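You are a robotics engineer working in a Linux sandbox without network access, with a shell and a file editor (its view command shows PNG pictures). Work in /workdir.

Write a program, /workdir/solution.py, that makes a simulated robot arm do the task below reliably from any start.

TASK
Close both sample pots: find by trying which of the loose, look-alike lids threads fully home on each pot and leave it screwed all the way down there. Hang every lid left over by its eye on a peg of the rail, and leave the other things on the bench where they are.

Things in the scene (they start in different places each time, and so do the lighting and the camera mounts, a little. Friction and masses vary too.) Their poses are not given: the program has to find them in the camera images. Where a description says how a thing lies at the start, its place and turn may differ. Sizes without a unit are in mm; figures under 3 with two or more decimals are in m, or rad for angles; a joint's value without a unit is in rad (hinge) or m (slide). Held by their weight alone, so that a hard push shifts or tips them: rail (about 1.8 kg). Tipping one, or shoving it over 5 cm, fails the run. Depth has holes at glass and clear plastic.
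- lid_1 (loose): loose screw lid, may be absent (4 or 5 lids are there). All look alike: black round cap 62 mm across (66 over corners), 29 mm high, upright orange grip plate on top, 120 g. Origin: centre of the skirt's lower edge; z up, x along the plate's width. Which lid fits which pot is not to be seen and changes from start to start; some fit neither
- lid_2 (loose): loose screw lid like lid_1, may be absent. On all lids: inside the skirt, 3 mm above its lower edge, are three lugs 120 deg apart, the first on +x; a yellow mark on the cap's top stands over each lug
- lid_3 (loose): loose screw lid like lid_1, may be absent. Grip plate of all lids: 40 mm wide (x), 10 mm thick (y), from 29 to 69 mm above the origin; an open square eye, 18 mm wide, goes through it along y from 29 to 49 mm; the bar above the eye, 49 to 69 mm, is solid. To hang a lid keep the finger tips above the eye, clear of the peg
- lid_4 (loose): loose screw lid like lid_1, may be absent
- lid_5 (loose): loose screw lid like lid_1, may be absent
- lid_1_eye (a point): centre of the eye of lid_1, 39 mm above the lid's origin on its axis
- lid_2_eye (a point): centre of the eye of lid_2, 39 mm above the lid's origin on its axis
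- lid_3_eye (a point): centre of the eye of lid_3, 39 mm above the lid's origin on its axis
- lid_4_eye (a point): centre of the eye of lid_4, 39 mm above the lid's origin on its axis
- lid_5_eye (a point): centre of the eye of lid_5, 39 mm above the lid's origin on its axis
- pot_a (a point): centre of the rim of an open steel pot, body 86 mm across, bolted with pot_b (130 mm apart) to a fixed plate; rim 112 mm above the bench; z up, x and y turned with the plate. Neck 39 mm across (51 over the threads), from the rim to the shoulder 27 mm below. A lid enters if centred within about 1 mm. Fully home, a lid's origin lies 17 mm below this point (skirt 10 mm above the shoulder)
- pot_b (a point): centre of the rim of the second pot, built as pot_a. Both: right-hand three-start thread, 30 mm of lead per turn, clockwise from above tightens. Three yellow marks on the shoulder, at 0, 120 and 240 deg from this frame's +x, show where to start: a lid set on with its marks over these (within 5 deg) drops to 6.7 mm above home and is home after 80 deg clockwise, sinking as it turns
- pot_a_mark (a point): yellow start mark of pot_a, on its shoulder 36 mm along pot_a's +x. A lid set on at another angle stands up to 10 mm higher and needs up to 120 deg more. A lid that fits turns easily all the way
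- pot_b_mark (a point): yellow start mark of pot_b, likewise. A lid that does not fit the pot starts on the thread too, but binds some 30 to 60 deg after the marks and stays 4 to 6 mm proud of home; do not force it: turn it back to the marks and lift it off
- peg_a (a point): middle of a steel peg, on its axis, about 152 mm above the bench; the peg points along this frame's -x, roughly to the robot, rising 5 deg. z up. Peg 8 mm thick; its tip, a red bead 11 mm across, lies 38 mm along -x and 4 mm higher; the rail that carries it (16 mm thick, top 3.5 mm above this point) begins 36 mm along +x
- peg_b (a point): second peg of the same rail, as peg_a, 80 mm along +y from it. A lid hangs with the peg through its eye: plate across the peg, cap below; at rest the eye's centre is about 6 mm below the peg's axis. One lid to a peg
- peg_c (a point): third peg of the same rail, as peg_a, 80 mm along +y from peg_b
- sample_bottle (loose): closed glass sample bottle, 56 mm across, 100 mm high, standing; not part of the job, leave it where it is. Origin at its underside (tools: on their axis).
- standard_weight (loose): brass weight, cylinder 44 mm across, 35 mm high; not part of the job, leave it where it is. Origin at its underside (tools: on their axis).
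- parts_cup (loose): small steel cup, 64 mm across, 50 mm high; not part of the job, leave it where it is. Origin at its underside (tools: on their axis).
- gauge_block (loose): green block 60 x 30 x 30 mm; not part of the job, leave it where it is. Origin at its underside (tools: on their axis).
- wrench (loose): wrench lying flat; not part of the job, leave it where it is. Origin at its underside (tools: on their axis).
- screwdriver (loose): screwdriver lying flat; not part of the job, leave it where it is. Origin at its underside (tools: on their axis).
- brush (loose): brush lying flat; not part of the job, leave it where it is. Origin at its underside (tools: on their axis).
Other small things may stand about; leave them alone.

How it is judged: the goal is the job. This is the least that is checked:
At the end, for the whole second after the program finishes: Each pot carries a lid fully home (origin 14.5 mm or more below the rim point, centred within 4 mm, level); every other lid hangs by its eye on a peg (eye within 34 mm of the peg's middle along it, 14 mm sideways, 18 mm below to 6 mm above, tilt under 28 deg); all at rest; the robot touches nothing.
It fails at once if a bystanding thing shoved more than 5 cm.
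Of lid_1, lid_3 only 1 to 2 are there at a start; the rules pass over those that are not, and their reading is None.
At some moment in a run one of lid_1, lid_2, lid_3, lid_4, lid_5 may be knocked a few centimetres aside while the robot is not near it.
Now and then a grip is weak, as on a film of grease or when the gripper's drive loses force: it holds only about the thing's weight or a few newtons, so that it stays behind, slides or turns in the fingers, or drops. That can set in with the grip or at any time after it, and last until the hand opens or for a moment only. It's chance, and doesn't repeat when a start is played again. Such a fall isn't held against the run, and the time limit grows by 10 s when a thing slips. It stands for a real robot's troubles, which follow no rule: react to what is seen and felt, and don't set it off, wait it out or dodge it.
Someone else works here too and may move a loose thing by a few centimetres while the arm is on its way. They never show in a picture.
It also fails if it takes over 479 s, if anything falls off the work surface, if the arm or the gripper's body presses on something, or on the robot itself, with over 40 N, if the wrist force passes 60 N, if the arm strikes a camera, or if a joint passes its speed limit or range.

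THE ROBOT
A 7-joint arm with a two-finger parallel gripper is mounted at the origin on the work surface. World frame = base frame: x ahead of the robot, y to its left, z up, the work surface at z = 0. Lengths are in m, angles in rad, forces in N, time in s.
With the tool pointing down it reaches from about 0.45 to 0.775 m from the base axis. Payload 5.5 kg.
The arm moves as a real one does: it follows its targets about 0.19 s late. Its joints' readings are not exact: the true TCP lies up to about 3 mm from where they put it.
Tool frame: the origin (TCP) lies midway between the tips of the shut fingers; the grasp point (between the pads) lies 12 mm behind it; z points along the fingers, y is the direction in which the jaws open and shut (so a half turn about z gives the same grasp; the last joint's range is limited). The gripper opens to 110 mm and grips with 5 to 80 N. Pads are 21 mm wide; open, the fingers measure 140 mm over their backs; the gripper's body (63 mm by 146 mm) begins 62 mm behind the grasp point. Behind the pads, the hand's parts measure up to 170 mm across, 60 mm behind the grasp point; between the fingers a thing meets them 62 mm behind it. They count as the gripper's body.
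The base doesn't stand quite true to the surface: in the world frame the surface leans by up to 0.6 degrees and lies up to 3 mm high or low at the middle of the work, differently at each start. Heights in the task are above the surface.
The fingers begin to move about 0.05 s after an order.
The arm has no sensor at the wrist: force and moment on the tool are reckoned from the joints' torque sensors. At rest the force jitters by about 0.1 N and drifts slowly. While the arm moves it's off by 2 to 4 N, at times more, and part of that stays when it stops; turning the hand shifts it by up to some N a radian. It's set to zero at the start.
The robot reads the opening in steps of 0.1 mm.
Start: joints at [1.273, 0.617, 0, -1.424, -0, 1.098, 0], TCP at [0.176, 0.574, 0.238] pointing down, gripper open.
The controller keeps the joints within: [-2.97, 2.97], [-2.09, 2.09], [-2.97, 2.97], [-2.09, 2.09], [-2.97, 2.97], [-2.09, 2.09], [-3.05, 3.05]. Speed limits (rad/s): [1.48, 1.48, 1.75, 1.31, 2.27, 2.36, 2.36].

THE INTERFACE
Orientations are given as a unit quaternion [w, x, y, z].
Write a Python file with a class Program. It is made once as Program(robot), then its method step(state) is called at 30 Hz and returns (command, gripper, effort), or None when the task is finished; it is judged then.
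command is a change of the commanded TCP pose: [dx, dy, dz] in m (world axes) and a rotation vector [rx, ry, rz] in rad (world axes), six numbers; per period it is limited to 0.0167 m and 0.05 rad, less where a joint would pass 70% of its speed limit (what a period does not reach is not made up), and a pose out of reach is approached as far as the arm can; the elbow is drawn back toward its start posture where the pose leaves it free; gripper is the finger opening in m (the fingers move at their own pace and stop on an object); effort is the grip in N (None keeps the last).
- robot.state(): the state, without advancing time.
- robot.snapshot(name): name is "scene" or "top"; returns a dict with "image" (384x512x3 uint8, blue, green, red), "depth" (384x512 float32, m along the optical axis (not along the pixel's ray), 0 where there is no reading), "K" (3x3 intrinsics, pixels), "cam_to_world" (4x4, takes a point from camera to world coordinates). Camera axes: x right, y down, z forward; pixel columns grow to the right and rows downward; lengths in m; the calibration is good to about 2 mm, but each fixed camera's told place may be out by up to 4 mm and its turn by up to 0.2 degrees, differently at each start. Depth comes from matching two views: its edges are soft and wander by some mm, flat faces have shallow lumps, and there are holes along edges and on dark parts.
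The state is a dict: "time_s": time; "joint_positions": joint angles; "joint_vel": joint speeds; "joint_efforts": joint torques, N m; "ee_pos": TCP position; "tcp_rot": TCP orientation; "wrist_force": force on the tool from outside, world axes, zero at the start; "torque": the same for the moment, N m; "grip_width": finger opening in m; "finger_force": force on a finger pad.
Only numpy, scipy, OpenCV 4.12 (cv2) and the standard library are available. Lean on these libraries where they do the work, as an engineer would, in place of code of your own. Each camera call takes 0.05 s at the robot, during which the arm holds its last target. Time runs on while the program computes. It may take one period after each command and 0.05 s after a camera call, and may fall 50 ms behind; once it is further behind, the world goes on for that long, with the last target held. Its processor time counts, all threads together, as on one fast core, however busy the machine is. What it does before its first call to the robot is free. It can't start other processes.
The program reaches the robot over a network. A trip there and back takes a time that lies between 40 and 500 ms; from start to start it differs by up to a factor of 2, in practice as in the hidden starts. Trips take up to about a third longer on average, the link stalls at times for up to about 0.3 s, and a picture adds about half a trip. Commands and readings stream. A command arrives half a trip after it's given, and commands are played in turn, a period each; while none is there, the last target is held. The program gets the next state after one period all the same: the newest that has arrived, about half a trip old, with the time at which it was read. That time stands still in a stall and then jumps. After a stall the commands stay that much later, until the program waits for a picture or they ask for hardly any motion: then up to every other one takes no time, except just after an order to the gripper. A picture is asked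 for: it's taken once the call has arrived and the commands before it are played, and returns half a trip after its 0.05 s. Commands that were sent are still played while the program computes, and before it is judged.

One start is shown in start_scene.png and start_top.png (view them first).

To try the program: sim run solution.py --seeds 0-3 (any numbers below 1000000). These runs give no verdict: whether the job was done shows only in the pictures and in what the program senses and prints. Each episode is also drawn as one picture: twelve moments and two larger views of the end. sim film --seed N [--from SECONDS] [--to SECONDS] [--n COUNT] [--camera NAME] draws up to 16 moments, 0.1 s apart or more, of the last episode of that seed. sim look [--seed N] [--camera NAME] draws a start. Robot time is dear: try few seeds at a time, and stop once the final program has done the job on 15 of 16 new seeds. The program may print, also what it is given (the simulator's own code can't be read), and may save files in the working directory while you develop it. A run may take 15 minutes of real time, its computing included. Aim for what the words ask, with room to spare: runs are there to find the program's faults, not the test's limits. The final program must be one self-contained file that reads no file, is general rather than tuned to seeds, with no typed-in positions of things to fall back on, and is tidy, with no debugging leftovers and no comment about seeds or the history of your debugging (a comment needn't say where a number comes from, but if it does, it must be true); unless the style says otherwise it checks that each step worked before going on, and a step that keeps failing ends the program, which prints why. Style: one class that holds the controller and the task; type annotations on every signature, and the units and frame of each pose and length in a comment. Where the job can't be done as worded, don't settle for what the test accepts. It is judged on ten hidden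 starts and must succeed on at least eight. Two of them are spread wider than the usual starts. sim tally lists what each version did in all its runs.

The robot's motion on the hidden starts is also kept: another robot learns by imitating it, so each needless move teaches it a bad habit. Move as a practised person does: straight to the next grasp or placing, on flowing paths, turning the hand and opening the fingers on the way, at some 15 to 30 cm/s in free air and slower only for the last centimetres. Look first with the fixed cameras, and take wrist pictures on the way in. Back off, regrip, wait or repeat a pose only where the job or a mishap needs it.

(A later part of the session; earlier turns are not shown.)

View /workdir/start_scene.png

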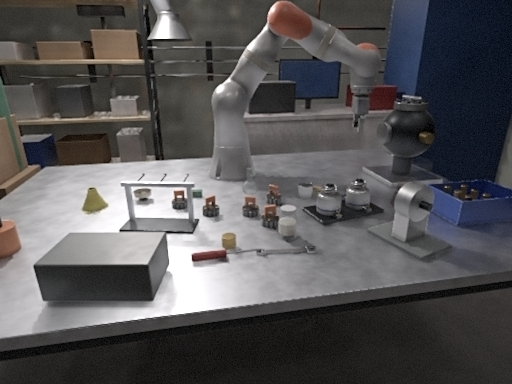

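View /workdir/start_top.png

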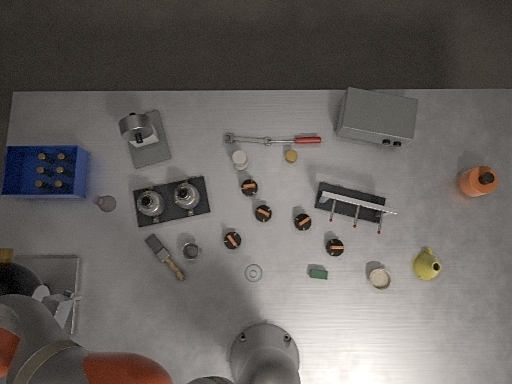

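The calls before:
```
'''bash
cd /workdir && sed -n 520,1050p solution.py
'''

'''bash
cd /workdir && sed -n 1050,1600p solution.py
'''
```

```text
    redness = sample(red_spots(scene), np.array(centres)[:, None] + shifts, 3)
    return shifts[np.sqrt(np.maximum(redness, 0)).sum(axis=0).argmax()]


def plate_shift(scene: Picture, layers: Sequence[Sequence[Array]], near: Array, reach: int) -> tuple[Array, float]:
    """Pixels by which a grip plate shows beside its drawing, and how well it matches (up to 1).

    The first layer is the plate, any others cover it; the search runs `reach` pixels about `near`.
    """
    corner, size = window(scene, np.vstack(layers[0]), 2)
    drawing = np.ascontiguousarray(draw(scene, layers, corner, size, 0.8)[..., 1])
    near = np.round(near).astype(int)
    scores = cv2.matchTemplate(cut(tint(scene), corner + near - reach, size + 2 * reach), drawing, cv2.TM_CCOEFF_NORMED)
    scores = ndimage.zoom(scores, (20 * reach + 1) / (2 * reach + 1), order=3)
    peak = np.array(np.unravel_index(scores.argmax(), scores.shape))[::-1]
    return peak / 10 - reach + near, float(scores.max())


def held_lid_shift(scene: Picture, backdrop: Picture, bench: Array, pose: Array, level: float, near: Array,
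                   in_front: Sequence[Array]) -> Array | None:
    """Pixels by which a lid in the fingers shows beside its flat pose, `level` (m) above the bench.

    Lid and fingers are drawn over the empty backdrop and shifted, from about `near` (pixels),
    until they match the picture. Pixels on the parts `in_front` (map points, m) are left out.
    """
    side = np.sign(own_frame(pose, scene["cam_to_world"][:3, 3])[1])
    far_finger, near_finger = (box((-0.0105, 0.0105), sorted((s * 0.005, s * 0.018)), (GRIP_HEIGHT, 0.11))
                               for s in (-side, side))
    faces = [part[part[:, 1] * side > 0] for part in PLATE_PARTS]
    layers = [[place(bench, pose, part + [0, 0, level]) for part in parts]
              for parts in ([far_finger], [CAP], [CAP[CAP[:, 2] > 0]], PLATE_PARTS, faces, [near_finger])]
    rough, match = plate_shift(scene, [layers[3], layers[5]], near, 5)
    if match < 0.55:
        return None
    corner, size = window(scene, np.vstack(layers[1] + layers[3]), 3)
    coverages = [coverage(scene, parts, corner, size) for parts in layers]
    base = np.round(rough).astype(int)
    free = draw(scene, [in_front], corner + base - near, size, 0.5)[..., 0] > 0.85
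    channels = np.array([[1 / 3, 1 / 3, 1 / 3], [0, -2, 2], [-1, 1, 0]]).T  # brightness and two colour differences
    seen, behind = (cut(picture["image"], corner + base, size)[free] @ channels for picture in (scene, backdrop))

    def misfit(shifts: Array) -> Array:
        lid, fingers = shifts[:2], shifts[2:]
        moved = [cv2.warpAffine(covered, np.c_[np.eye(2), 2 * (shift - base)], covered.shape[::-1],
                                borderMode=cv2.BORDER_REPLICATE)
                 for covered, shift in zip(coverages, (fingers, lid, lid, lid, lid, fingers))]
        sharp = overlay(moved, 0.25)
        soft = cv2.GaussianBlur(sharp, (0, 0), 0.9)  # colour is resolved less finely than brightness
        errors = [10 * (lid - fingers)]
        for channel, shares in enumerate((sharp[free], soft[free], soft[free])):
            terms = np.c_[shares, shares[:, 0] * behind[:, channel] / 50]
            errors.append(terms @ np.linalg.lstsq(terms, seen[:, channel], rcond=1e-3)[0] - seen[:, channel])
        return np.concatenate(errors)

    fits = [refine(misfit, np.tile(start, 2), np.ones(4)) for start in (rough, near)]
    return min(fits, key=lambda fit: fit[1] @ fit[1])[0][:2]


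# ---------------------------------------------------------------- controller and task

class Program:
    """Runs the task as one generator of hand poses.

    A step that fails raises RuntimeError and the work is taken up again; LookupError ends it.
    """

    def __init__(self, robot: Any) -> None:
        self.robot = robot
        self.steps = self.run()
        self.state: dict[str, Any] = {}
        self.target = np.zeros(5)                 # commanded hand pose
        self.target_turn = Rotation.identity()    # commanded orientation, tool to world
        self.opening, self.effort = 0.11, CARRY_GRIP  # m, N
        self.bench = np.zeros(3)
        self.pots, self.rail = np.zeros(3), np.zeros(3)  # flat poses
        self.clutter = np.zeros((0, 3))           # m, map: points on the other things
        self.lids: list[Lid] = []
        self.held: Lid | None = None
        self.first_top: Picture = {}              # pictures from before anything was moved
        self.first_scene: Picture = {}
        self.first_rail = np.zeros(3)             # the rail's flat pose then
        self.pot_shift, self.rail_shift = np.zeros(2), np.zeros(2)  # pixels, scene picture less map there
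        self.sightings: list[float] = []          # m by which well held lids have shown high at the pots
        self.grip_error = 0.0                     # m by which the held lid hangs low
        # Kalman filter: world less map at MIDDLE (x, y in m), the map's scale and turn errors,
        # and how far (m) the held lid's axis lies from the TCP along the hand's yaw direction.
        self.errors = np.zeros(5)
        self.covariance = np.diag([0.0035, 0.0035, 0.004, 0.003, 0.0]) ** 2

    def step(self, state: dict[str, Any]) -> tuple[Array, float, float] | None:
        """One control period: the change of the commanded pose, the opening and the grip."""
        first, self.state = not self.state, state
        if first:
            self.adopt_measured_pose()
        pose = next(self.steps, None)
        if pose is None:
            return None
        turn = orientation(pose)
        command = np.r_[pose[:3] - self.target[:3], (turn * self.target_turn.inv()).as_rotvec()]
        self.target, self.target_turn = pose.copy(), turn
        return command, self.opening, self.effort

    def say(self, text: str) -> None:
        print(f"{self.state['time_s']:6.1f} s  {text}")

    # ------------------------------------------------------------ the task

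    def run(self) -> Steps:
        """Deal with one lid after the other, and recover when a step fails."""
        try:
            yield from self.get_bearings()
            for _ in range(MAX_MISHAPS):
                try:
                    yield from self.work()
                    self.say("done: both pots are closed and the other lids hang on the rail")
                    return
                except RuntimeError as mishap:
                    self.say(f"mishap: {mishap}")
            self.say("giving up: steps keep failing")
        except LookupError as reason:
            self.say(f"giving up: {reason}")

    def get_bearings(self) -> Steps:
        """Survey the bench, if need be again with the arm further aside."""
        try:
            self.survey()
        except LookupError as reason:
            self.say(f"{reason}, looking again")
            aside = np.r_[0.5 * heading(azimuth(self.target) + 0.3), 0.26, self.target[3] + 0.3, 0]
            yield from self.follow(np.array([self.target, aside]))
            yield from self.wait(0.3)
            self.survey()

    def work(self) -> Steps:
        """Go on until every lid is seen to be in its place."""
        while True:
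            loose = [lid for lid in self.lids if not lid.done]
            if loose:
                yield from self.deal_with(min(loose, key=self.urgency))
            elif (yield from self.confirm()):
                return

    def urgency(self, lid: Lid) -> tuple[int, float]:
        """Sort key: a lid in trouble comes first, then the nearest; those that need room come last."""
        if lid is self.held or lid.pot is not None or lid.lost:
            return 0, 0.0
        rank = 3 if lid.tipped else 2 if self.plate_grasp(lid, self.obstacles(lid), 0.01) is None else 1
        return rank, float(np.linalg.norm(lid.pose[:2] - self.target[:2]))

    def open_pots(self) -> list[int]:
        return [k for k in range(len(POTS)) if not any(lid.done and lid.pot == k for lid in self.lids)]

    def deal_with(self, lid: Lid) -> Steps:
        """Take a lid, try it on the open pots, and hang it up if it fits none."""
        if lid is self.held:
            yield from self.set_down(lid)
        elif lid.tipped and not lid.lost:
            yield from self.stand_up(lid)
            raise RuntimeError("a lid had tipped over")
        if lid.lost:
            yield from self.search(lid)
            return
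        rise = yield from (self.take(lid) if lid.pot is None else self.take_from_pot(lid))
        checked = False
        for pot in self.open_pots():
            if pot in lid.misfits:
                continue
            yield from self.bring_to_pot(lid, pot, rise, checked)
            yield from self.seat(lid, pot)
            if (yield from self.screw(lid, pot)):
                self.say(f"pot {pot} is closed")
                yield from self.leave(lid)
                return
            level = lid.seat[2] - (MISFIT_SINK if lid.slipped else lid.sunk)
            if lid.slipped:
                yield from self.regrip(np.r_[self.target[:2], level, min(self.target[3] + 0.5, lid.seat[3]), 0])
            rise, checked = (yield from self.unscrew(lid, level)), not lid.slipped
            if lid.sunk < 0.0004:
                raise RuntimeError("the lid did not start on the thread")
            if lid.turned > MISFIT_TURN:
                self.doubt(lid, "the lid bound too late for a misfit and too early for home")
            self.say(f"the lid does not fit pot {pot}")
            lid.misfits.add(pot)
        if sum(not other.done for other in self.lids) <= len(self.open_pots()):
            lid.misfits.clear()
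            raise RuntimeError("a lid that is needed for a pot seemed not to fit")
        yield from self.hang(lid, rise)
        self.say(f"the lid hangs on peg {lid.peg}")
        yield from self.leave(lid)

    def confirm(self) -> Steps:
        """Withdraw and check that every lid is where it belongs; True if so."""
        yield from self.follow(np.array([self.target, self.target + 0.06 * UP]))
        yield from self.wait(1.0)
        scene = self.picture("scene")
        suspects = [lid for lid in self.lids if not self.shows_in_place(scene, lid)]
        if suspects:
            yield from self.stand_aside(suspects[0].pose, 0.85)
            self.look()
        askew = [lid for lid in suspects if lid.done and lid.peg is not None]
        for lid in askew:
            yield from self.straighten(lid)
        if askew or not all(lid.done for lid in self.lids):
            return False
        if self.open_pots():
            raise LookupError("no lid is left for the open pot")
        return True

    # ------------------------------------------------------------ seeing

    def picture(self, camera: str) -> Picture:
        """Take a picture, and read the state that goes with it."""
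        picture = self.robot.snapshot(camera)
        self.state = self.robot.state()
        return picture

    def survey(self) -> None:
        """First look: the bench, the pots, the rail and the lids."""
        scene, top = self.picture("scene"), self.picture("top")
        _, height, bench = relief(top)
        # Depth gives the slope well, but its scale error is larger than the bench's own offset.
        self.bench = (bench + relief(scene)[2]) / 2 * [1, 1, 0.25]
        self.pots = find_pots(top, self.bench, height)
        rail = find_rail(top, self.bench)
        if rail is None:
            raise LookupError("the rail is not to be seen")
        self.rail, self.first_rail, self.first_top, self.first_scene = rail, rail, top, scene
        self.look(top, scene)
        if not self.lids:
            raise LookupError("no lid is to be seen")
        beads = bead_shift(scene, self.bench, self.rail)
        plates = [[place(self.bench, lid.pose, part) for part in PLATE_PARTS] for lid in self.lids]
        shifts, matches = zip((beads, 0.73), *[plate_shift(scene, [plate], beads, 3) for plate in plates])
        self.pot_shift = np.average(shifts, axis=0, weights=np.maximum(np.array(matches) - 0.6, 0) ** 4)
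        self.rail_shift = np.array([beads[0], self.pot_shift[1]])  # a half hidden bead tells its height poorly
        self.say(f"{len(self.lids)} lids found")

    def look(self, top: Picture | None = None, scene: Picture | None = None) -> None:
        """Bring the map up to date wherever the arm leaves the top camera a view.

        The scene picture is the older of the two, so that a lid moved in between fails its check.
        """
        top = top or self.picture("top")
        points, height, _ = relief(top)
        hidden = ndimage.distance_transform_edt(~ndimage.binary_opening(height > 0.21)) < 8
        beads = place(self.bench, self.rail, BEADS)
        if in_view(top, hidden, np.vstack([beads, place(self.bench, self.rail, BAR)])).all():
            rail = track_rail(self.first_top, top, self.bench, self.first_rail)
            if rail is not None and np.abs(place(self.bench, rail, BEADS) - beads).max() > 0.0015:
                self.say("the rail has shifted")
                self.rail = rail
        self.update_lids(top, height, hidden)
        fresh = [lid for lid in self.lids if not (lid.done or lid.lost or lid.tipped) and lid.patch is None]
        if fresh and scene is None:
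            self.look(scene=self.picture("scene"))
            return
        for lid in fresh:
            self.remember(scene, lid)
        tall = points[ndimage.binary_opening((height > 0.014) & ~hidden, np.ones((2, 2)))]
        self.clutter = np.vstack([self.clutter[~in_view(top, hidden, self.clutter)], self.other_things(tall)])

    def update_lids(self, top: Picture, height: Array, hidden: Array) -> None:
        """Match the plates in the top picture with the known lids; heights in m above the bench."""
        def pixel(lid: Lid) -> Array:
            return project(top, place(self.bench, lid.pose, [0, 0, lid.level + CAP_TOP]))

        blobs, unseen = plate_blobs(top, hidden), []
        for lid in self.lids:
            if lid is self.held or lid.done and lid.peg is None:
                continue
            visible = in_view(top, hidden, place(self.bench, lid.pose, rings(0.04, [lid.level + 0.05]))).all()
            if lid.done and (not visible or self.peg_is_laden(top, height, lid.peg)):
                continue
            same = [i for i, blob in enumerate(blobs)
                    if lid.pixel is not None and np.linalg.norm(blob.mean(axis=0) - lid.pixel) < 0.8]
            if same and not lid.lost:
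                blobs.pop(same[0])
                continue
            unseen.append(lid)
            covered = any(np.linalg.norm(pixel(other) - pixel(lid)) < 18
                          for other in self.lids if other.peg is not None and other is not lid)
            if visible and not covered:
                lid.lost, lid.done, lid.pot, lid.peg = True, False, None, None
        for blob in blobs:
            new = self.recognise(top, height, blob)
            if new and in_view(top, hidden, place(self.bench, new.pose, rings(0.035, [new.level + CAP_TOP]))).all():
                self.enter(new, unseen)

    def other_things(self, tall: Array) -> Array:
        """Columns of points (m, map) under those of the tall points that are on no known thing."""
        tall = tall[(tall[:, 0] > 0.2) & (np.hypot(tall[:, 0], tall[:, 1]) < 0.95)]
        known = np.all(np.abs(own_frame(self.pots, tall)) < POT_PLATE[:2] + 0.005, axis=1)
        known |= np.all(np.abs(own_frame(self.rail, tall) - [0.065, 0]) < [0.09, 0.14], axis=1)
        for spot in [lid.pose for lid in self.lids] + [self.target]:
            known |= np.linalg.norm(tall[:, :2] - spot[:2], axis=1) < 0.047
        columns = np.vstack([tall[~known] * [1, 1, share] for share in (1.0, 0.65, 0.3)])
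        return np.unique(np.round(columns[columns[:, 2] > 0.008] / 0.01), axis=0) * 0.01

    def peg_is_laden(self, top: Picture, height: Array, peg: int) -> bool:
        """Whether the heights (m) in the top picture show a cap hanging under a peg."""
        beside = box((0.02, 0.055), (0.011, 0.023), (0, 0), 0.004)
        points = np.vstack([beside, beside * [1, -1, 1]]) + [0, BEADS[peg, 1], HUNG_LEVEL + CAP_TOP]
        return bool(np.mean(sample(height, project(top, place(self.bench, self.rail, points)), 0) > 0.1) > 0.3)

    def shows_in_place(self, scene: Picture, lid: Lid) -> bool:
        """Whether the scene picture shows a lid's plate over its pot, or upright on its peg."""
        plate = [place(self.bench, lid.pose, part + [0, 0, lid.level]) for part in PLATE_PARTS]
        if lid.peg is None:
            pixel = project(scene, plate[0].mean(axis=0, keepdims=True)) + self.pot_shift
            return bool(sample(ndimage.binary_dilation(orange(scene), iterations=3), pixel, 0)[0])
        shift, match = plate_shift(scene, [plate, [place(self.bench, self.rail, BAR)]], self.rail_shift, 4)
        return bool(match > 0.82 and np.linalg.norm(shift - self.rail_shift) < 2.7)

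    def recognise(self, top: Picture, height: Array, blob: Array) -> Lid | None:
        """The lid that an orange patch belongs to: standing, tipped over, on a pot or on a peg."""
        pixel = blob.mean(axis=0)
        spot = locate(top, self.bench, pixel, 0.06)
        if spot[0] < 0.15 or not 0.33 < np.linalg.norm(spot) < 0.86:
            return None
        lid, raised = new_lid(pixel), locate(top, self.bench, pixel, 0.165)
        for peg in range(len(BEADS)):
            if (np.all(np.abs(own_frame(self.rail, raised) - [HUNG, BEADS[peg, 1]]) < [0.04, 0.015])
                    and self.peg_is_laden(top, height, peg)):
                taken = any(other.peg == peg for other in self.lids)
                self.note_hung(lid, peg)
                return None if taken else lid
        for pot in range(len(POTS)):
            if np.linalg.norm(own_frame(self.pots, raised) - POTS[pot, :2]) < 0.02:
                if pot not in self.open_pots():
                    return None
                lid.level, lid.pot = POTS[pot, 2] - SEAT_DEPTH, pot
        if lid.pot is None and (np.all(np.abs(own_frame(self.pots, spot)) < POT_PLATE[:2])
                                or np.all(np.abs(own_frame(self.rail, spot) - RAIL_FOOT[0]) < RAIL_FOOT[1])):
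            lid.level = POT_PLATE[2]
        lid.pose, unexplained, colours = upright_lid(top, self.bench, blob, lid.level)
        cap, plate = colours[1], colours[-1]
        upright = cap[2] < 0.7 * plate[2] and plate[2] > 1.25 * plate[0]  # a dark cap under an orange plate
        if lid.pot is None and any(other.lost for other in self.lids) and (unexplained > 0.42 or not upright):
            pose, rival, shade = tipped_lid(top, self.bench, blob)
            if shade < 0.7 and rival < (unexplained if upright else 0.65):
                lid.pose, lid.tipped = pose, True
        return lid if upright or lid.tipped else None

    def enter(self, new: Lid, unseen: list[Lid]) -> None:
        """Enter a sighting: as the nearest known lid not seen in its place, or else as a new one."""
        def distance(lid: Lid) -> float:
            return float(np.linalg.norm(lid.pose[:2] - new.pose[:2]))

        known = min([lid for lid in unseen if lid.lost or distance(lid) < 0.12], key=distance, default=None)
        if known is None:
            if len(self.lids) < MAX_LIDS:
                self.lids.append(new)
            return
        if distance(known) > 0.004:
            self.say(f"a lid is {distance(known) * 1e3:.0f} mm from where it was" + ", tipped over" * new.tipped)
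        if new.pot is not None:  # the marks show poorly there, so go by the yaw it was left at
            turn = wrap(new.pose[2] - known.pose[2], np.pi)
            off_centre = np.linalg.norm(own_frame(self.pots, new.pose) - POTS[new.pot, :2])
            new.pose[2], new.cocked = known.pose[2] + turn, abs(turn) > 0.5 or off_centre > 0.007
        unseen[:] = [lid for lid in unseen if lid is not known]
        vars(known).update(vars(new), misfits=known.misfits, doubted=known.doubted)

    def free_of_others(self, scene: Picture, lid: Lid, corner: Array, size: Array) -> Array:
        """Mask of the pixels of a window in the scene camera that show no other lid's plate."""
        plates = [place(self.bench, other.pose, PLATE * [1.4, 3, 1] + [0, 0, other.level + dz])
                  for other in self.lids if other is not lid for dz in (-0.01, 0.01)]
        return draw(scene, [plates], corner, size, 0.8)[..., 0] > 0.9

    def remember(self, scene: Picture, lid: Lid) -> None:
        """Keep the look of a lid's plate in the scene camera."""
        corner, size = window(scene, place(self.bench, lid.pose, PLATE + [0, 0, lid.level]), 3)
        lid.patch = corner, size, self.free_of_others(scene, lid, corner, size), cut(tint(scene), corner, size)

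    def check_unmoved(self, lid: Lid) -> bool:
        """Just before a grasp, make sure the lid is still there; False if the scene camera cannot tell."""
        if lid.patch is None:
            return False
        corner, size, own, before = lid.patch
        scene = self.picture("scene")
        own = own & self.free_of_others(scene, lid, corner, size)
        if np.sum(before[own] > 0.12) < 10:
            return False
        now = tint(scene)
        likeness = [np.corrcoef(before[own], cut(now, corner + shift, size)[own])[0, 1]
                    for shift in ((0, 0), (0, 3), (0, -3), (3, 0), (-3, 0))]
        if not likeness[0] > max(0.85, *likeness[1:]):
            lid.lost = True
            raise RuntimeError("the lid has been moved")
        return True

    def sight_held_lid(self, lid: Lid, shift: Array, in_front: Sequence[Array]) -> Steps:
        """Take a scene picture: where the held lid is, less where it should be, or None if it does not show.

        `shift` is that camera's offset (pixels) from the map at this place. Returns the sideways
        direction (x, y) of its view, and the differences (m) that way and upward.
        """
        yield from self.wait(0.25)
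        scene = self.picture("scene")
        self.check_hold()
        hand = self.measured_pose()
        axis = hand[:2] - self.aim_terms(hand, hand[3]) @ self.errors
        level = hand[2] - GRIP_HEIGHT - self.grip_error - bench_height(self.bench, axis)
        pose = np.r_[axis + level * self.bench[:2], hand[3]]
        seen = held_lid_shift(scene, self.first_scene, self.bench, pose, level, shift, in_front)
        if seen is None:
            self.doubt(lid, "the lid does not show in the hand as it should")
            return None
        eye = place(self.bench, pose, [0, 0, level + EYE])
        sideways = np.r_[heading(azimuth(eye - scene["cam_to_world"][:3, 3]) - np.pi / 2), 0]
        rates = np.column_stack([project(scene, eye + 1e-3 * d) - project(scene, eye) for d in (sideways, UP[:3])])
        aside, above = np.linalg.solve(rates, seen - shift) * 1e-3
        if abs(aside) > 0.012 or abs(above - self.grip_error) > 0.009:
            self.grip_error -= above
            self.doubt(lid, "the lid sits badly in the hand")
            self.grip_error += above
        return sideways[:2], aside, above

    def doubt(self, lid: Lid, reason: str) -> None:
        """Fail the step on a doubtful sign, once for each lid; after that its feel has to decide."""
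        if not lid.doubted:
            lid.doubted = True
            raise RuntimeError(reason)

    def stand_aside(self, spot: Array, angle: float = 0.75) -> Steps:
        """Swing the arm out of the top camera's view of a spot (m, map) by an angle about the base."""
        here = azimuth(self.target)
        if abs(here - azimuth(spot)) < angle:
            options = [a for a in (azimuth(spot) - angle, azimuth(spot) + angle) if abs(a) < 1.25]
            there = min(options, key=lambda a: abs(a - here))
            yield from self.travel(np.r_[0.53 * heading(there), 0.24, self.target[3] + there - here, 0], 0.02)
        yield from self.wait(0.3)

    def search(self, lid: Lid) -> Steps:
        """Look for a lid that is not where it was: there first, then over the whole bench."""
        yield from self.stand_aside(lid.pose)
        self.look()
        for side in sorted((-1.2, 1.2), key=lambda a: abs(a - azimuth(self.target))):
            if lid.lost:
                yield from self.travel(np.r_[0.53 * heading(side), 0.24, side, 0], 0.02)
                yield from self.wait(0.3)
                self.look()
        if lid.lost:
            raise LookupError("a lid is nowhere to be seen")

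    # ------------------------------------------------------------ map and world

    @staticmethod
    def offset_terms(spot: Array) -> Array:
        """The matrix (2 x 5) that turns the estimated errors into world less map (m) at a spot."""
        x, y = spot[:2] - MIDDLE
        return np.array([[1, 0, x, -y, 0], [0, 1, y, x, 0]])

    def aim_terms(self, spot: Array, yaw: float) -> Array:
        """The same for the TCP less the spot, with the held lid's axis on the spot."""
        return self.offset_terms(spot) - np.outer(heading(yaw), np.eye(5)[4])

    def aim(self, point: Array, yaw: float) -> Array:
        """The hand pose that puts the held lid's origin at a map point (m)."""
        xy = point[:2] + self.aim_terms(point, yaw) @ self.errors - GRIP_HEIGHT * self.bench[:2]
        return np.r_[xy, point[2] + GRIP_HEIGHT + self.grip_error, yaw, 0]

    def learn(self, hand: Array, spot: Array, directions: Array, spread: float) -> None:
        """Kalman update: at this hand pose the lid's axis was on a map spot, to `spread` (m)."""
        terms = directions @ self.aim_terms(spot, hand[3])
        surprise = directions @ (hand[:2] - spot[:2]) - terms @ self.errors
        gain = self.covariance @ terms.T @ np.linalg.inv(terms @ self.covariance @ terms.T + spread**2 * np.eye(len(terms)))
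        self.errors = self.errors + gain @ surprise
        self.covariance = self.covariance - gain @ terms @ self.covariance

    def note_grip(self, lid: Lid, spread: float) -> None:
        """The jaws centre a lid across its plate; along it the map's error there stays in the grip."""
        carry_over = np.eye(5)
        carry_over[4] = heading(self.target[3]) @ self.offset_terms(lid.pose)
        self.covariance = carry_over @ self.covariance @ carry_over.T + np.diag([0.0005, 0.0005, 0, 0, spread]) ** 2
        self.errors[4], self.grip_error, self.held = 0.0, 0.0, lid

    def obstacles(self, skip: Lid | None = None) -> Array:
        """Points (m, world) on everything the hand has to keep clear of."""
        lids = [place(self.bench, lid.pose, (TIPPED_POINTS if lid.tipped else LID_POINTS) + [0, 0, lid.level])
                for lid in self.lids if lid is not skip and lid is not self.held]
        points = np.vstack([self.clutter, place(self.bench, self.pots, POT_POINTS),
                            place(self.bench, self.rail, RAIL_POINTS), *lids])
        return points + [*self.errors[:2], 0]

    # ------------------------------------------------------------ moving

    def measured_pose(self) -> Array:
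        """The hand pose last read, with its yaw unwrapped by the joints."""
        joints = self.state["joint_positions"]
        tool = Rotation.from_quat(self.state["tcp_rot"], scalar_first=True).as_matrix()
        yaw = azimuth(tool[:, 1]) - np.pi / 2
        rough = joints[0] - joints[6]
        tilt = np.arctan2(-tool[:2, 2] @ heading(yaw), -tool[2, 2])
        return np.r_[self.state["ee_pos"], rough + wrap(yaw - rough), tilt]

    def adopt_measured_pose(self) -> None:
        self.target = self.measured_pose()
        self.target_turn = Rotation.from_quat(self.state["tcp_rot"], scalar_first=True)

    def wrench(self) -> Array:
        """Force (N) and moment about the TCP (N m) on the tool, world axes."""
        force = np.asarray(self.state["wrist_force"])
        return np.r_[force, self.state["torque"] - np.cross(SENSOR_LEVER, force)]

    def wait(self, seconds: float) -> Steps:
        for _ in range(round(seconds / DT)):
            yield self.target

    def settle(self) -> Steps:
        """Wait in free air until the arm has arrived; returns the wrench it reads there."""
        readings = []
        for _ in range(round(2.5 / DT)):
            self.check_hold()
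            still = np.abs(self.state["joint_vel"]).max() < 0.002
            if np.linalg.norm((self.measured_pose() - self.target) * METRIC) < (0.0015 if still else 0.0004):
                readings.append(self.wrench())
                if len(readings) == 3:
                    return np.mean(readings, axis=0)
            yield self.target
        self.adopt_measured_pose()
        raise RuntimeError("the arm did not reach its target")

    def check_hold(self) -> None:
        """Notice when the fingers have shut on nothing."""
        if self.held is not None and self.state["grip_width"] < 0.006:
            lid, self.held, self.opening = self.held, None, 0.05
            lid.lost, lid.level, lid.pot = True, 0.0, None
            lid.pose = self.measured_pose()[[0, 1, 3]] + [0, 0, lid.half_turn]
            raise RuntimeError("the lid is not in the hand")

    def follow(self, path: Array, speed: float | Array = SPEED, zones: tuple[float, float] = (0.0, 0.0),
```

```text
    def follow(self, path: Array, speed: float | Array = SPEED, zones: tuple[float, float] = (0.0, 0.0),
               guarded: bool = True) -> Steps:
        """Move along a path of hand poses; if guarded, go back along it when the force jumps."""
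        poses, forces = timed(path, speed, *zones), deque(maxlen=15)
        for i, pose in enumerate(poses):
            self.check_hold()
            reached = np.linalg.norm(poses[:i + 1, :3] - self.state["ee_pos"], axis=1).argmin()
            if guarded and np.linalg.norm(poses[reached, :3] - poses[0, :3]) > 0.006:
                forces.append(np.array(self.state["wrist_force"]))
                if np.linalg.norm(forces[-1] - forces[0]) > 22:
                    yield from poses[max(0, reached - 8):i][::-1]
                    raise RuntimeError("the hand ran into something")
            yield pose

    def creep(self, goal: Array, lead: float, resisted: Callable[[], bool], patience: float) -> Steps:
        """Feel the way to a hand pose, at most `lead` (m) ahead of the arm.

        Returns None on arrival, or how far (m) the arm got if it was resisted for `patience` (s).
        """
        start = self.target
        length = np.linalg.norm(goal - start)
        direction, sent, struck = (goal - start) / length, 0.0, 0.0
        for _ in range(round(10 / DT)):
            self.check_hold()
            reached = (self.measured_pose() - start)[:3] @ direction[:3]
            struck = struck + DT if resisted() and reached > 0 else max(0.0, struck - 2 * DT)
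            if struck > patience:
                break
            if reached > length:
                return None
            sent = max(sent, min(sent + 0.028 * DT, reached + lead))
            yield start + sent * direction
        return reached

    def wrist_gives(self) -> bool:
        """Whether the hand is pushed askew: this shows a light sideways push better than the force does."""
        error = Rotation.from_quat(self.state["tcp_rot"], scalar_first=True) * self.target_turn.inv()
        return bool(np.linalg.norm(error.as_rotvec()[:2]) > 0.00031)

    def room(self, poses: Array, obstacles: Array) -> Array:
        """Clearance (m) of the hand at these poses, with its present opening and load."""
        load = None if self.held is None else GRIP_HEIGHT + self.grip_error + 0.008
        return clearance(poses, obstacles, self.opening, load)

    def plan(self, start: Array, goal: Array, obstacles: Array) -> Array:
        """The lowest flowing arch between two hand poses that keeps clear of the obstacles (m, world)."""
        at_ends = [self.room(end + np.outer(np.linspace(0, 0.15, 16), UP), obstacles).min()
                   for end in (start, goal)]  # near its ends the path may be as tight as they are
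        chord = goal[:2] - start[:2]
        middle = (start[:2] + goal[:2]) / 2
        inner = min(0.49, np.linalg.norm(start[:2]), np.linalg.norm(goal[:2])) + min(0.02, 0.1 * np.linalg.norm(chord))
        outward = heading(azimuth(middle))
        bulge = max(0.0, inner - np.linalg.norm(middle))  # round the base, not across it
        styles = [(lift, radius, swerve) for lift in np.arange(0.015, 0.2, 0.02)
                  for radius, swerve in ((0.25, 0.0), (0.25, 0.04), (0.07, 0.0), (0.07, 0.04), (0.025, 0.0))]
        for lift, radius, swerve in sorted(styles, key=lambda s: s[0] + 0.001 / s[1] + s[2] / 2):
            corners = np.array([start, start, goal, goal])
            corners[1:3, 2] = max(start[2], goal[2]) + lift
            if radius > 0.03:  # turn the hand all along the way, not just at the top
                run = np.cumsum(np.linalg.norm(np.diff(corners[:, :3], axis=0), axis=1))
                corners[1:, 3:] = start[3:] + np.outer(run / run[-1], goal[3:] - start[3:])
            path = resample(rounded(corners, radius), 0.002)
            share = (path[:, :2] - start[:2]) @ chord / (chord @ chord + 1e-9)
            path[:, :2] += np.outer(np.sin(np.pi * share) ** 2, bulge * outward)
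            path[:, :2] -= np.outer(np.sin(np.pi * share), swerve * np.linalg.norm(chord) / 0.6 * outward)
            probes = resample(path, 0.012)
            from_ends = np.linalg.norm((probes[:, None] - [start, goal]) * METRIC * (1 - UP), axis=2)
            wanted = np.minimum((at_ends + 0.35 * from_ends - 0.002).min(axis=1), 0.023)
            if (all(np.all(self.room(probes[i::4], obstacles) >= wanted[i::4]) for i in range(min(4, len(probes))))
                    and (swerve == 0 or reachable(probes).all())):
                return path
        raise RuntimeError("there is no clear path")

    def travel(self, goal: Array, rise: float, drop: float = 0.0) -> Steps:
        """Rise straight by `rise` (m), cross to above the goal pose, and come straight down `drop` (m)."""
        obstacles = self.obstacles()
        path = np.vstack([self.target, self.plan(self.target + rise * UP, goal + drop * UP, obstacles), goal])
        speeds = np.interp(self.room(resample(path, 0.01), obstacles), (0.01, 0.024), (0.08, SPEED))
        yield from self.follow(path, speeds, (min(rise, 0.012), min(drop, 0.008)))

    def nearest_yaw(self, spot: Array, yaw: float, period: float, turn: float = 0.0) -> float:
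        """The yaw, modulo the period, least turned from now that leaves the wrist `turn` clockwise."""
        options = self.target[3] + wrap(yaw - self.target[3], period) + period * np.arange(-3, 4)
        wrist = azimuth(spot) - options
        options = options[(wrist > -JOINT_RANGE[6]) & (wrist + turn < JOINT_RANGE[6])]
        return float(options[np.abs(options - self.target[3]).argmin()])

    # ------------------------------------------------------------ taking and leaving lids

    def over(self, lid: Lid, height: float, yaw: float) -> Array:
        """The hand pose with the TCP on a lid's axis, `height` (m) above its origin."""
        point = place(self.bench, lid.pose, [0, 0, lid.level + height])
        return np.r_[point[:2] + self.offset_terms(point) @ self.errors, point[2], yaw, 0]

    def plate_grasp(self, lid: Lid, obstacles: Array, margin: float,
                    skews: Sequence[float] = (0, 0.2, -0.2, 0.4, -0.4)) -> tuple[Array, float] | None:
        """A grasp of the plate from above with `margin` (m) of room: hand pose and opening (m).

        The hand may stand askew (rad) to the plate, since the shutting jaws turn the lid square.
        """
        for skew, opening in product(skews, (0.07, 0.045)):
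            grasp = self.over(lid, GRIP_HEIGHT, self.nearest_yaw(lid.pose, lid.pose[2] + skew, np.pi))
            descent = grasp + np.outer(np.linspace(0, 0.1, 6), UP)
            if reachable(descent).all() and clearance(descent, obstacles, opening).min() > margin:
                return grasp, opening
        return None

    def take(self, lid: Lid) -> Steps:
        """Grasp a lid on the bench by its plate; returns how far (m) to lift it straight up."""
        obstacles = self.obstacles(lid)
        hemmed_in = self.plate_grasp(lid, obstacles, 0.01) is None
        if hemmed_in:
            yield from self.pull_out(lid)
        grasp, opening = self.plate_grasp(lid, obstacles, 0.01)
        if hemmed_in:
            yield from self.travel(grasp, 0.03, 0.025)
        else:
            self.opening = opening
            yield from self.travel(grasp + 0.04 * UP, 0.022)
            if not self.check_unmoved(lid):
                yield from self.feel_past_top(lid, grasp)
            yield from self.follow(np.array([self.target, grasp]), 0.12, (0.0, 0.015))
        yield from self.shut()
        self.note_grip(lid, 0.002 if hemmed_in else 0.0007 + 0.004 * abs(wrap(lid.pose[2] - grasp[3], np.pi)))
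        lid.half_turn = np.pi * round((lid.pose[2] - grasp[3]) / np.pi)  # lid's yaw less the hand's
        return 0.015

    def feel_past_top(self, lid: Lid, grasp: Array) -> Steps:
        """Lower the finger tips gently past the top of a plate that may have been moved unseen."""
        top = grasp + (PLATE_TOP - GRIP_HEIGHT) * UP
        yield from self.follow(np.array([self.target, top + 0.003 * UP]), 0.12, (0.0, 0.005))
        zero = self.wrench()[2]
        if (yield from self.creep(top - 0.003 * UP, 0.002, lambda: self.wrench()[2] - zero > 10, 0.05)) is not None:
            yield from self.follow(np.array([self.target, top + 0.02 * UP]), 0.12, guarded=False)
            lid.lost = True
            raise RuntimeError("a finger landed on the lid")

    def shut(self) -> Steps:
        yield from self.wait(0.25)
        self.opening, self.effort = 0.0, CARRY_GRIP
        yield from self.wait(0.3)

    def release(self, opening: float = 0.035) -> Steps:
        self.held, self.opening = None, opening
        yield from self.wait(0.2)

    def cap_grasp(self, lid: Lid, centre: float, yaws: Array, tilts: Array) -> tuple[Array, Array]:
        """A clear grasp of the cap, `centre` (m) above the lid's level, and the hand pose before it.

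        The tilts are tried in their order until a grasp has ample room; the one with most is taken.
        """
        obstacles, options = self.obstacles(lid), [(0.0, self.target, self.target)]
        for tilt in tilts:
            for yaw, way_in in product(yaws, (0.06, 0.09)):
                grasp = self.over(lid, centre, self.nearest_yaw(lid.pose, yaw, np.pi))
                grasp[4] = tilt * np.cos(grasp[3] - yaw)
                grasp = backed(grasp, -0.008)
                before = backed(grasp, way_in)
                probes = resample(np.array([grasp, before, before + 0.12 * UP]), 0.02)
                if reachable(probes).all():
                    options.append((clearance(probes, obstacles, CAP_OPENING).min(), grasp, before))
            room, grasp, before = max(options, key=lambda option: option[0])
            if room > 0.016:
                break
        if room < 0.007:
            raise LookupError("a lid lies where the hand cannot reach it")
        return grasp, before

    def take_by_cap(self, lid: Lid, grasp: Array, before: Array) -> Steps:
        """Move in along the fingers and shut them on the cap."""
        self.opening = CAP_OPENING
        yield from self.travel(before, 0.022)
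        self.check_unmoved(lid)
        yield from self.follow(np.array([self.target, grasp]), 0.12, (0.0, 0.03))
        yield from self.shut()
        self.held, lid.pixel, lid.patch = lid, None, None

    def pull_out(self, lid: Lid) -> Steps:
        """Move a lid out of a tight place, holding it by the cap with the hand leaning away."""
        grasp, before = self.cap_grasp(lid, 0.021, np.radians(np.arange(0, 360, 15)), np.radians([0, 10, 18, 26, 34]))
        obstacles = self.obstacles(lid)
        for spare, distance, direction in product((0.018, 0.011), (0.04, 0.06, 0.08, 0.11, 0.15, 0.2),
                                                  np.radians(np.arange(0, 360, 20))):
            move = distance * heading(direction)
            slide = np.linspace(grasp, grasp + [*move, 0, 0, 0], 8) + 0.006 * UP
            room = clearance(slide, obstacles, CAP_OPENING, 0.014)
            moved = Lid(pose=lid.pose + [*move, 0], level=0.0)
            if (room[-1] > spare - 0.003 and room.min() > min(0.008, room[0] - 0.001) and reachable(slide).all()
                    and self.plate_grasp(moved, obstacles, spare)):
                break
        else:
            raise LookupError("there is no room to pull a lid out to")
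        self.say("pulling a lid out of a tight place")
        yield from self.take_by_cap(lid, grasp, before)
        yield from self.follow(rounded([grasp, slide[0], slide[-1], slide[-1] - (0.003 + lid.level) * UP], 0.01), 0.12)
        yield from self.wait(0.25)
        self.check_hold()
        lid.pose, lid.level = moved.pose, 0.0
        yield from self.release(CAP_OPENING)

    def free_place(self, poses: Array, load: float) -> Array:
        """Of these hand poses for putting the held lid down, the nearest with room to withdraw."""
        obstacles = self.obstacles()
        poses = poses[reachable(poses) & (KDTree(obstacles[:, :2]).query(poses[:, :2])[0] > 0.05)]
        poses = poses[np.argsort(np.linalg.norm((poses - self.target) * METRIC, axis=1))]
        for margin, pose in product((0.02, 0.011), poses):
            probes = np.array([pose, backed(pose, 0.08), pose + 0.06 * UP, backed(pose, 0.08) + 0.08 * UP])
            upright = pose * [1, 1, 0, 1, 0] + GRIP_HEIGHT * UP
            if (reachable(probes).all() and clearance(probes, obstacles, CAP_OPENING, load).min() > margin
                    and clearance(upright[None], obstacles, CAP_OPENING, GRIP_HEIGHT)[0] > 1.6 * margin):
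                return pose
        raise LookupError("there is no room to put a lid down")

    def places(self, height: float, yaws: Sequence[float], tilt: float) -> Array:
        """Hand poses over the work area, the TCP `height` (m) up, with yaws from the line to the base."""
        poses = np.array([[*(reach * heading(angle)), height, angle + yaw, tilt] for reach, angle, yaw
                          in product(np.arange(0.48, 0.74, 0.035), np.arange(-1.1, 1.11, 0.07), yaws)])
        poses[:, 2] += bench_height(self.bench, poses)
        return poses

    def set_down(self, lid: Lid) -> Steps:
        """Put a badly held lid on a free spot, to be looked at and taken afresh."""
        height, yaw = GRIP_HEIGHT + max(self.grip_error, 0) + 0.007, self.target[3] - azimuth(self.target)
        self.effort = EASY_GRIP
        spot = self.free_place(self.places(height, [yaw, yaw - np.sign(yaw)], 0), height)
        yield from self.travel(spot, 0.025, 0.03)
        yield from self.wait(0.25)
        yield from self.abandon(lid, 0.05)

    def stand_up(self, lid: Lid) -> Steps:
        """Take a tipped lid by its cap and swing the hand over, so that the lid drops upright.

        Where the hand cannot lean far enough toward the plate, the lid is first laid down anew.
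        """
        grasp, before = self.cap_grasp(lid, TIPPED_CENTRE, lid.pose[2:], np.radians([45, 36, 20, 0, -20, -35]))
        self.say("standing a tipped lid up")
        yield from self.take_by_cap(lid, grasp, before)
        toward_plate = np.sign(np.cos(grasp[3] - lid.pose[2]))
        yaws = np.radians([-135, -110, -90, -70, -45, 45, 70, 90, 110, 135])
        if toward_plate * grasp[4] > 0.6:
            goal = self.free_place(self.places(0.028, yaws, -toward_plate * np.radians(62)), 0.03)
        else:
            goal = self.free_place(self.places(TIPPED_CENTRE - 0.003, yaws, toward_plate * np.radians(45)), 0.03)
            goal[4] = grasp[4]
        yield from self.travel(goal, 0.05, 0.05)
        yield from self.wait(0.3)
        yield from self.abandon(lid, CAP_OPENING)
        yield from self.follow(np.array([goal, backed(goal, 0.08)]), 0.15)

    def abandon(self, lid: Lid, opening: float) -> Steps:
        """Open the fingers (m) on a lid that will have to be looked for."""
        lid.pose, lid.lost = np.r_[self.target[:2], self.target[3] + lid.half_turn], True
        lid.level = max(0.0, self.target[2] - GRIP_HEIGHT - 0.005)
        yield from self.release(opening)

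    def leave(self, lid: Lid) -> Steps:
        """Let go of a lid that is in its place, and look for changes while the fingers open."""
        lid.done, lid.pixel = True, None
        yield from self.release()
        if not all(other.done for other in self.lids):
            self.look()

    # ------------------------------------------------------------ at the pots

    def rim(self, pot: int, above: float) -> Array:
        """The map point (m) this far above the centre of a pot's rim."""
        return place(self.bench, self.pots, POTS[pot] + [0, 0, above])

    def bring_to_pot(self, lid: Lid, pot: int, rise: float, checked: bool) -> Steps:
        """Carry the lid to just above a pot, marks over marks, checking it in the hand if need be."""
        yaw = self.nearest_yaw(self.rim(pot, 0), self.pots[2] + RUN_UP - lid.half_turn, 2 * np.pi / 3, FULL_TURN)
        lid.sighted = None
        if checked:
            yield from self.travel(self.aim(self.rim(pot, 0), yaw), rise, 0.012)
            return
        yield from self.travel(self.aim(self.rim(pot, 0.02), yaw), rise)
        sight = yield from self.sight_held_lid(lid, self.pot_shift, [])
        if sight is not None:
            sideways, aside, above = sight
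            slid = np.median(self.sightings or [0.0005]) - above
            lid.sighted = above - self.grip_error
            if slid > 0.0026:
                self.grip_error += 0.85 * slid
            hand = self.measured_pose()
            self.learn(hand, hand[:2] - self.aim_terms(hand, yaw) @ self.errors + aside * sideways, sideways[None], 0.002)
        yield from self.follow(np.array([self.target, self.aim(self.rim(pot, 0.001), yaw)]), 0.08, (0.0, 0.006))

    def give_way(self, hand: Array, load: Array) -> Array:
        """Where (x, y in m, world) the hand should be so as not to press the lid against the neck."""
        push = np.array([-load[4], load[3]])  # N m, pointing to where the lid wants to go
        size = np.linalg.norm(push) + 1e-9
        return hand[:2] + push / size * 0.003 * max(0.0, size - 0.08 - 0.015 * max(load[2], 0))

    @staticmethod
    def press(hand: Array, force: float, wanted: float) -> float:
        """The commanded z (m, world) that turns the felt upward force (N) into the wanted one."""
        return hand[2] + force / LID_STIFFNESS - wanted / PRESS_STIFFNESS

    def seat(self, lid: Lid, pot: int) -> Steps:
        """Feel the lid over the neck and down onto the threads.

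        The command never runs far ahead of the pose last read, which bounds the force however
        slow the link is. A lid that lands off centre is borne on the side where the pot's axis
        is, so it is slid that way.
        """
        self.effort = FIRM_GRIP
        zero = yield from self.settle()
        rim_z = self.aim(self.rim(pot, 0), 0)[2]
        start, load, borne, trail = self.target.copy(), np.zeros(6), 0, []
        way = heading(0)  # failing a clear sign, try the direction that the scene camera judges worst
        for _ in range(round(14 / DT)):
            self.check_hold()
            hand, pose = self.measured_pose(), self.target.copy()
            load += 0.5 * (self.wrench() - zero - load)
            depth = rim_z - hand[2] - load[2] / LID_STIFFNESS
            borne = borne + 1 if load[2] > 4 else 0
            push = np.array([-load[4], load[3]])
            even = np.linalg.norm(push) < 0.05 + 0.025 * load[2]
            if borne > 2 and (depth > SEAT_DEPTH - 0.001 or depth > SEAT_DEPTH - 0.003 and even):
                break
            if depth > SEAT_DEPTH + 0.005 + max(self.grip_error, 0):
                self.grip_error = 0.0  # the fingers slid on past the seat; the turning will show if the lid is on it
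                lid.seat, lid.zero = np.r_[start[:2], self.aim(self.rim(pot, -SEAT_DEPTH), 0)[2], start[3:]], zero
                yield from self.regrip(lid.seat)
                self.effort = FIRM_GRIP
                yield from self.wait(0.9)
                return
            floor = self.press(hand, load[2], 11.0) if borne else hand[2] - 0.0018
            pose[2] = max(pose[2] - 0.005 * DT, floor)
            support = push - 0.05 * load[:2]
            if borne > 4 and depth < SEAT_DEPTH - 0.003:
                if np.linalg.norm(support) > 0.008 * load[2]:
                    way = support / np.linalg.norm(support)
                goal = hand[:2] + 0.0016 * way
            else:
                goal = self.give_way(hand, load)
                goal = pose[:2] if np.allclose(goal, hand[:2]) else goal
            pose[:2] += (goal - pose[:2]) * min(1.0, 0.005 * DT / (np.linalg.norm(goal - pose[:2]) + 1e-9))
            trail.append(hand[:3])
            stuck = borne > 45 and np.linalg.norm(trail[-45] - hand[:3]) < 0.0007
            caught = np.linalg.norm(load[:2]) > 7 + abs(load[2])  # more than friction: it is round the neck
            if stuck or caught or np.linalg.norm(pose[:2] - start[:2]) > 0.018:
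                break
            yield pose
        if not (borne > 2 and depth > SEAT_DEPTH - 0.003):
            yield from self.follow(np.array([self.target, np.r_[self.target[:2], rim_z + 0.02, start[3:]]]), 0.05, guarded=False)
            raise RuntimeError("the lid does not go onto the pot")
        self.learn(hand, self.rim(pot, 0.04), np.eye(2), 0.001)
        self.grip_error += SEAT_DEPTH - depth
        if lid.sighted is not None:
            self.sightings.append(lid.sighted + self.grip_error)
        lid.seat, lid.zero = np.r_[hand[:2], rim_z - depth, start[3:]], zero  # hand pose and wrench

    def screw(self, lid: Lid, pot: int) -> Steps:
        """Turn the lid clockwise while it sinks; if it gets home, nip it up and return True."""
        load, least_lag, travel = np.zeros(6), 0.0, HOME_DEPTH - SEAT_DEPTH
        for _ in range(round(12 / DT)):
            self.check_hold()
            hand, pose = self.measured_pose(), self.target.copy()
            load += 0.5 * (self.wrench() - lid.zero - load)
            turned = lid.seat[3] - hand[3]
            sunk = lid.seat[2] - hand[2] - load[2] / LID_STIFFNESS
            lag = PITCH * turned - sunk  # m by which the lid stands above the thread's line
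            least_lag = min(least_lag, lag)
            tight = self.state["grip_width"] > 0.0105  # the plate prises the jaws apart
            home = sunk > travel - 0.0022 and turned > HOME_TURN
            if lag < -0.0025 or self.state["finger_force"] < 8:
                yield from self.lose_on_pot(lid, "the lid slipped while it was turned")
            if home and (tight or turned > FULL_TURN - 0.02):
                self.learn(hand, self.rim(pot, 0.04), np.eye(2), 0.0012)
                lid.pose = np.r_[self.rim(pot, 0)[:2], hand[3]]
                lid.pot, lid.level = pot, POTS[pot, 2] - HOME_DEPTH
                return True
            if tight or sunk < travel - 0.0022 and lag - least_lag > 0.0012:
                self.learn(hand, self.rim(pot, 0.04), np.eye(2), 0.0015)
                lid.sunk, lid.turned, lid.slipped = sunk, turned, least_lag < -0.0009
                return False
            if turned > (MISFIT_TURN + HOME_TURN) / 2:  # so that the lid is nipped up, not forced
                self.effort = CARRY_GRIP
            pose[3] = max(pose[3] - 0.55 * DT, hand[3] - 0.35, lid.seat[3] - FULL_TURN)
            ahead = PITCH * (hand[3] - pose[3]) * np.clip((22 - load[2]) / 10, 0, 1)
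            pose[2] = max(self.press(hand, load[2], 6.0) - min(ahead, max(travel - sunk, 0)), pose[2] - 0.005 * DT)
            pose[:2] -= self.errors[4] * (heading(pose[3]) - heading(self.target[3]))
            pose[:2] += (self.give_way(hand, load) - hand[:2]) * 1.5 * DT
            yield pose
        yield from self.lose_on_pot(lid, "the lid neither sinks nor binds")

    def regrip(self, grasp: Array) -> Steps:
        """The fingers have slid down the plate of a lid on a pot: take it again at this hand pose."""
        self.say("the grip slipped, taking the lid again")
        self.opening = 0.025
        yield from self.wait(0.15)
        yield from self.follow(np.array([self.target, grasp]), 0.1, guarded=False)
        yield from self.shut()

    def unscrew(self, lid: Lid, level: float) -> Steps:
        """Turn the lid back from the TCP's unloaded z (m, world); returns the straight lift (m)."""
        self.effort, end = CARRY_GRIP, lid.seat + 0.0006 * UP
        eased = self.target + 0.1 * (end - self.target)
        eased[2] = level
        share = np.clip((end[2] - level) / (PITCH * abs(end[3] - eased[3]) + 1e-6), 0.01, 0.99)
        on_thread = end + share * (eased - end)  # up to here the lid turns in the thread's slack
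        on_thread[2] = level
        yield from self.follow(np.array([self.target, eased, on_thread, end]), 0.2, guarded=False)
        yield from self.wait(0.15)
        return SEAT_DEPTH + 0.012

    def lose_on_pot(self, lid: Lid, reason: str) -> Steps:
        """Let go of a lid that has slipped on a pot, so that it is taken afresh."""
        yield from self.abandon(lid, 0.05)
        raise RuntimeError(reason)

    def take_from_pot(self, lid: Lid) -> Steps:
        """Grasp a lid that was left on a pot and turn it back; returns the straight lift (m)."""
        turned = (self.pots[2] + RUN_UP - lid.pose[2] + 0.25) % (2 * np.pi / 3) - 0.25
        lid.pose[:2] = place(self.bench, self.pots, POTS[lid.pot] * [1, 1, 0])[:2]
        lid.level = POTS[lid.pot, 2] - min(SEAT_DEPTH + PITCH * turned / 2, HOME_DEPTH)
        yaw = self.nearest_yaw(lid.pose, lid.pose[2] + turned, np.pi, turned) - turned
        self.opening = 0.05
        yield from self.travel(self.over(lid, GRIP_HEIGHT, yaw), 0.022, 0.03)
        yield from self.shut()
        self.note_grip(lid, 0.001)
        lid.half_turn, lid.pot = np.pi * round((lid.pose[2] - yaw) / np.pi), None
        lid.seat = self.target + [0, 0, PITCH * turned, turned, 0]
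        rise = yield from self.unscrew(lid, self.target[2])
        if lid.cocked:
            raise RuntimeError("the lid had shifted on the pot")
        return rise

    # ------------------------------------------------------------ at the rail

    def on_peg(self, peg: int, along: float, yaw: float) -> Array:
        """The hand pose with the lid's eye `along` (m) past a bead: level up to it, then down the peg."""
        eye = BEADS[peg] + [along, 0, max(along, 0) * PEG_AXIS[2] - 0.0005]
        return self.aim(place(self.bench, self.rail, eye - [0, 0, EYE]), yaw)

    def note_hung(self, lid: Lid, peg: int) -> None:
        lid.peg, lid.level, lid.done, lid.pixel = peg, HUNG_LEVEL, True, None
        lid.pose = np.r_[place(self.bench, self.rail, [HUNG, BEADS[peg, 1], 0])[:2], self.rail[2] + np.pi / 2]

    def free_peg(self, yaw: float) -> int:
        """The free peg within reach that is least in the way of the lids still on the bench."""
        free = [peg for peg in range(len(BEADS)) if not any(lid.peg == peg for lid in self.lids)]
        if not free:
            raise LookupError("no peg is free")
        loose = [lid.pose[:2] for lid in self.lids if not lid.done and lid is not self.held]

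        def merit(peg: int) -> tuple[bool, float]:
            start = self.on_peg(peg, STAND_OFF, yaw)
            return bool(reachable(start[None])[0]), min([0.15] + [np.linalg.norm(start[:2] - spot) for spot in loose])

        return max(free, key=merit)

    def hang(self, lid: Lid, rise: float) -> Steps:
        """Thread the lid's eye onto a peg. The rail gives way easily, so a push on it ends the try."""
        trim, lifts = np.zeros(2), []  # m along the plate and upward, after a miss; N, upward forces felt

        def resisted() -> bool:
            lifts.append(self.wrench()[2])
            return self.wrist_gives()

        for sidestep in (0.004, -0.004, 0.004, -0.004):
            yaw = self.nearest_yaw(self.rail, self.rail[2] + np.pi / 2, np.pi)
            peg = self.free_peg(yaw)
            yield from self.travel(self.on_peg(peg, STAND_OFF, yaw) + 0.018 * UP, rise)  # plate in view over the bead
            in_front = [place(self.bench, self.rail, part) for part in (*BEAD_PARTS, *PEG_PARTS, BAR)]
            sight = yield from self.sight_held_lid(lid, self.rail_shift, in_front)
            nudge, low = np.r_[trim[0] * heading(yaw), trim[1], 0, 0], 0.0
            if sight is not None:
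                sideways, aside, above = sight
                low = RAIL_SIGHT_BIAS - above  # the height is known better than it is seen, unless the lid slid
                nudge[:3] += [*(-0.8 * aside * sideways), low * np.interp(abs(low), (0.003, 0.007), (0.2, 0.7))]
            if self.grip_error < -0.005:
                self.doubt(lid, "the finger tips cover the eye")
            clear, before, lined_up, past, rest = (self.on_peg(peg, along, yaw) + nudge
                                                   for along in (-0.064, STAND_OFF, -0.044, 0.002, HUNG))
            yield from self.follow(rounded([self.target, before, lined_up], 0.008), 0.08)
            reached = yield from self.creep(past, 0.013, resisted, 0.25)
            if reached is None:
                yield from self.follow(np.array([self.target, rest - 0.0015 * UP]), 0.07)
                yield from self.wait(0.3)
                self.note_hung(lid, peg)
                return
            self.say("the eye missed the peg")
            lift, ease = lifts[-1] - lifts[-15:][0], 0.0
            if lift < -1.5 or reached < 0.028:  # early on, only the cap can strike
                ease, trim[1] = -0.005, trim[1] - 0.004
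            elif trim[1] == 0 and (lift > 1.0 or low > 0.002):
                trim[1] = 0.004
            else:
                trim[0] = sidestep
            yield from self.follow(np.array([self.target, self.target + ease * UP, clear + ease * UP]), 0.1)
            yield from self.stand_aside(self.rail, 0.85)
            self.look()
            rise = 0.0
        raise RuntimeError("the lid does not go onto the peg")

    def straighten(self, lid: Lid) -> Steps:
        """Square up a lid that was knocked askew on its peg, by shutting the jaws on its plate."""
        if lid.straightened == 3:
            raise LookupError("a lid keeps hanging askew")
        self.say("straightening a lid that hangs askew")
        lid.straightened += 1
        self.opening, self.grip_error, self.errors[4] = 0.1, 0.0, 0.0
        yaw = self.nearest_yaw(self.rail, self.rail[2] + np.pi / 2, np.pi)
        grasp, rest = (self.on_peg(lid.peg, along, yaw) + 0.0025 * UP for along in (HUNG + 0.006, HUNG - 0.002))
        yield from self.travel(grasp, 0.03, 0.03)
        yield from self.shut()
        yield from self.wait(0.3)
        yield from self.follow(np.array([grasp, rest]), 0.04)
        yield from self.wait(0.3)
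        yield from self.release()
```

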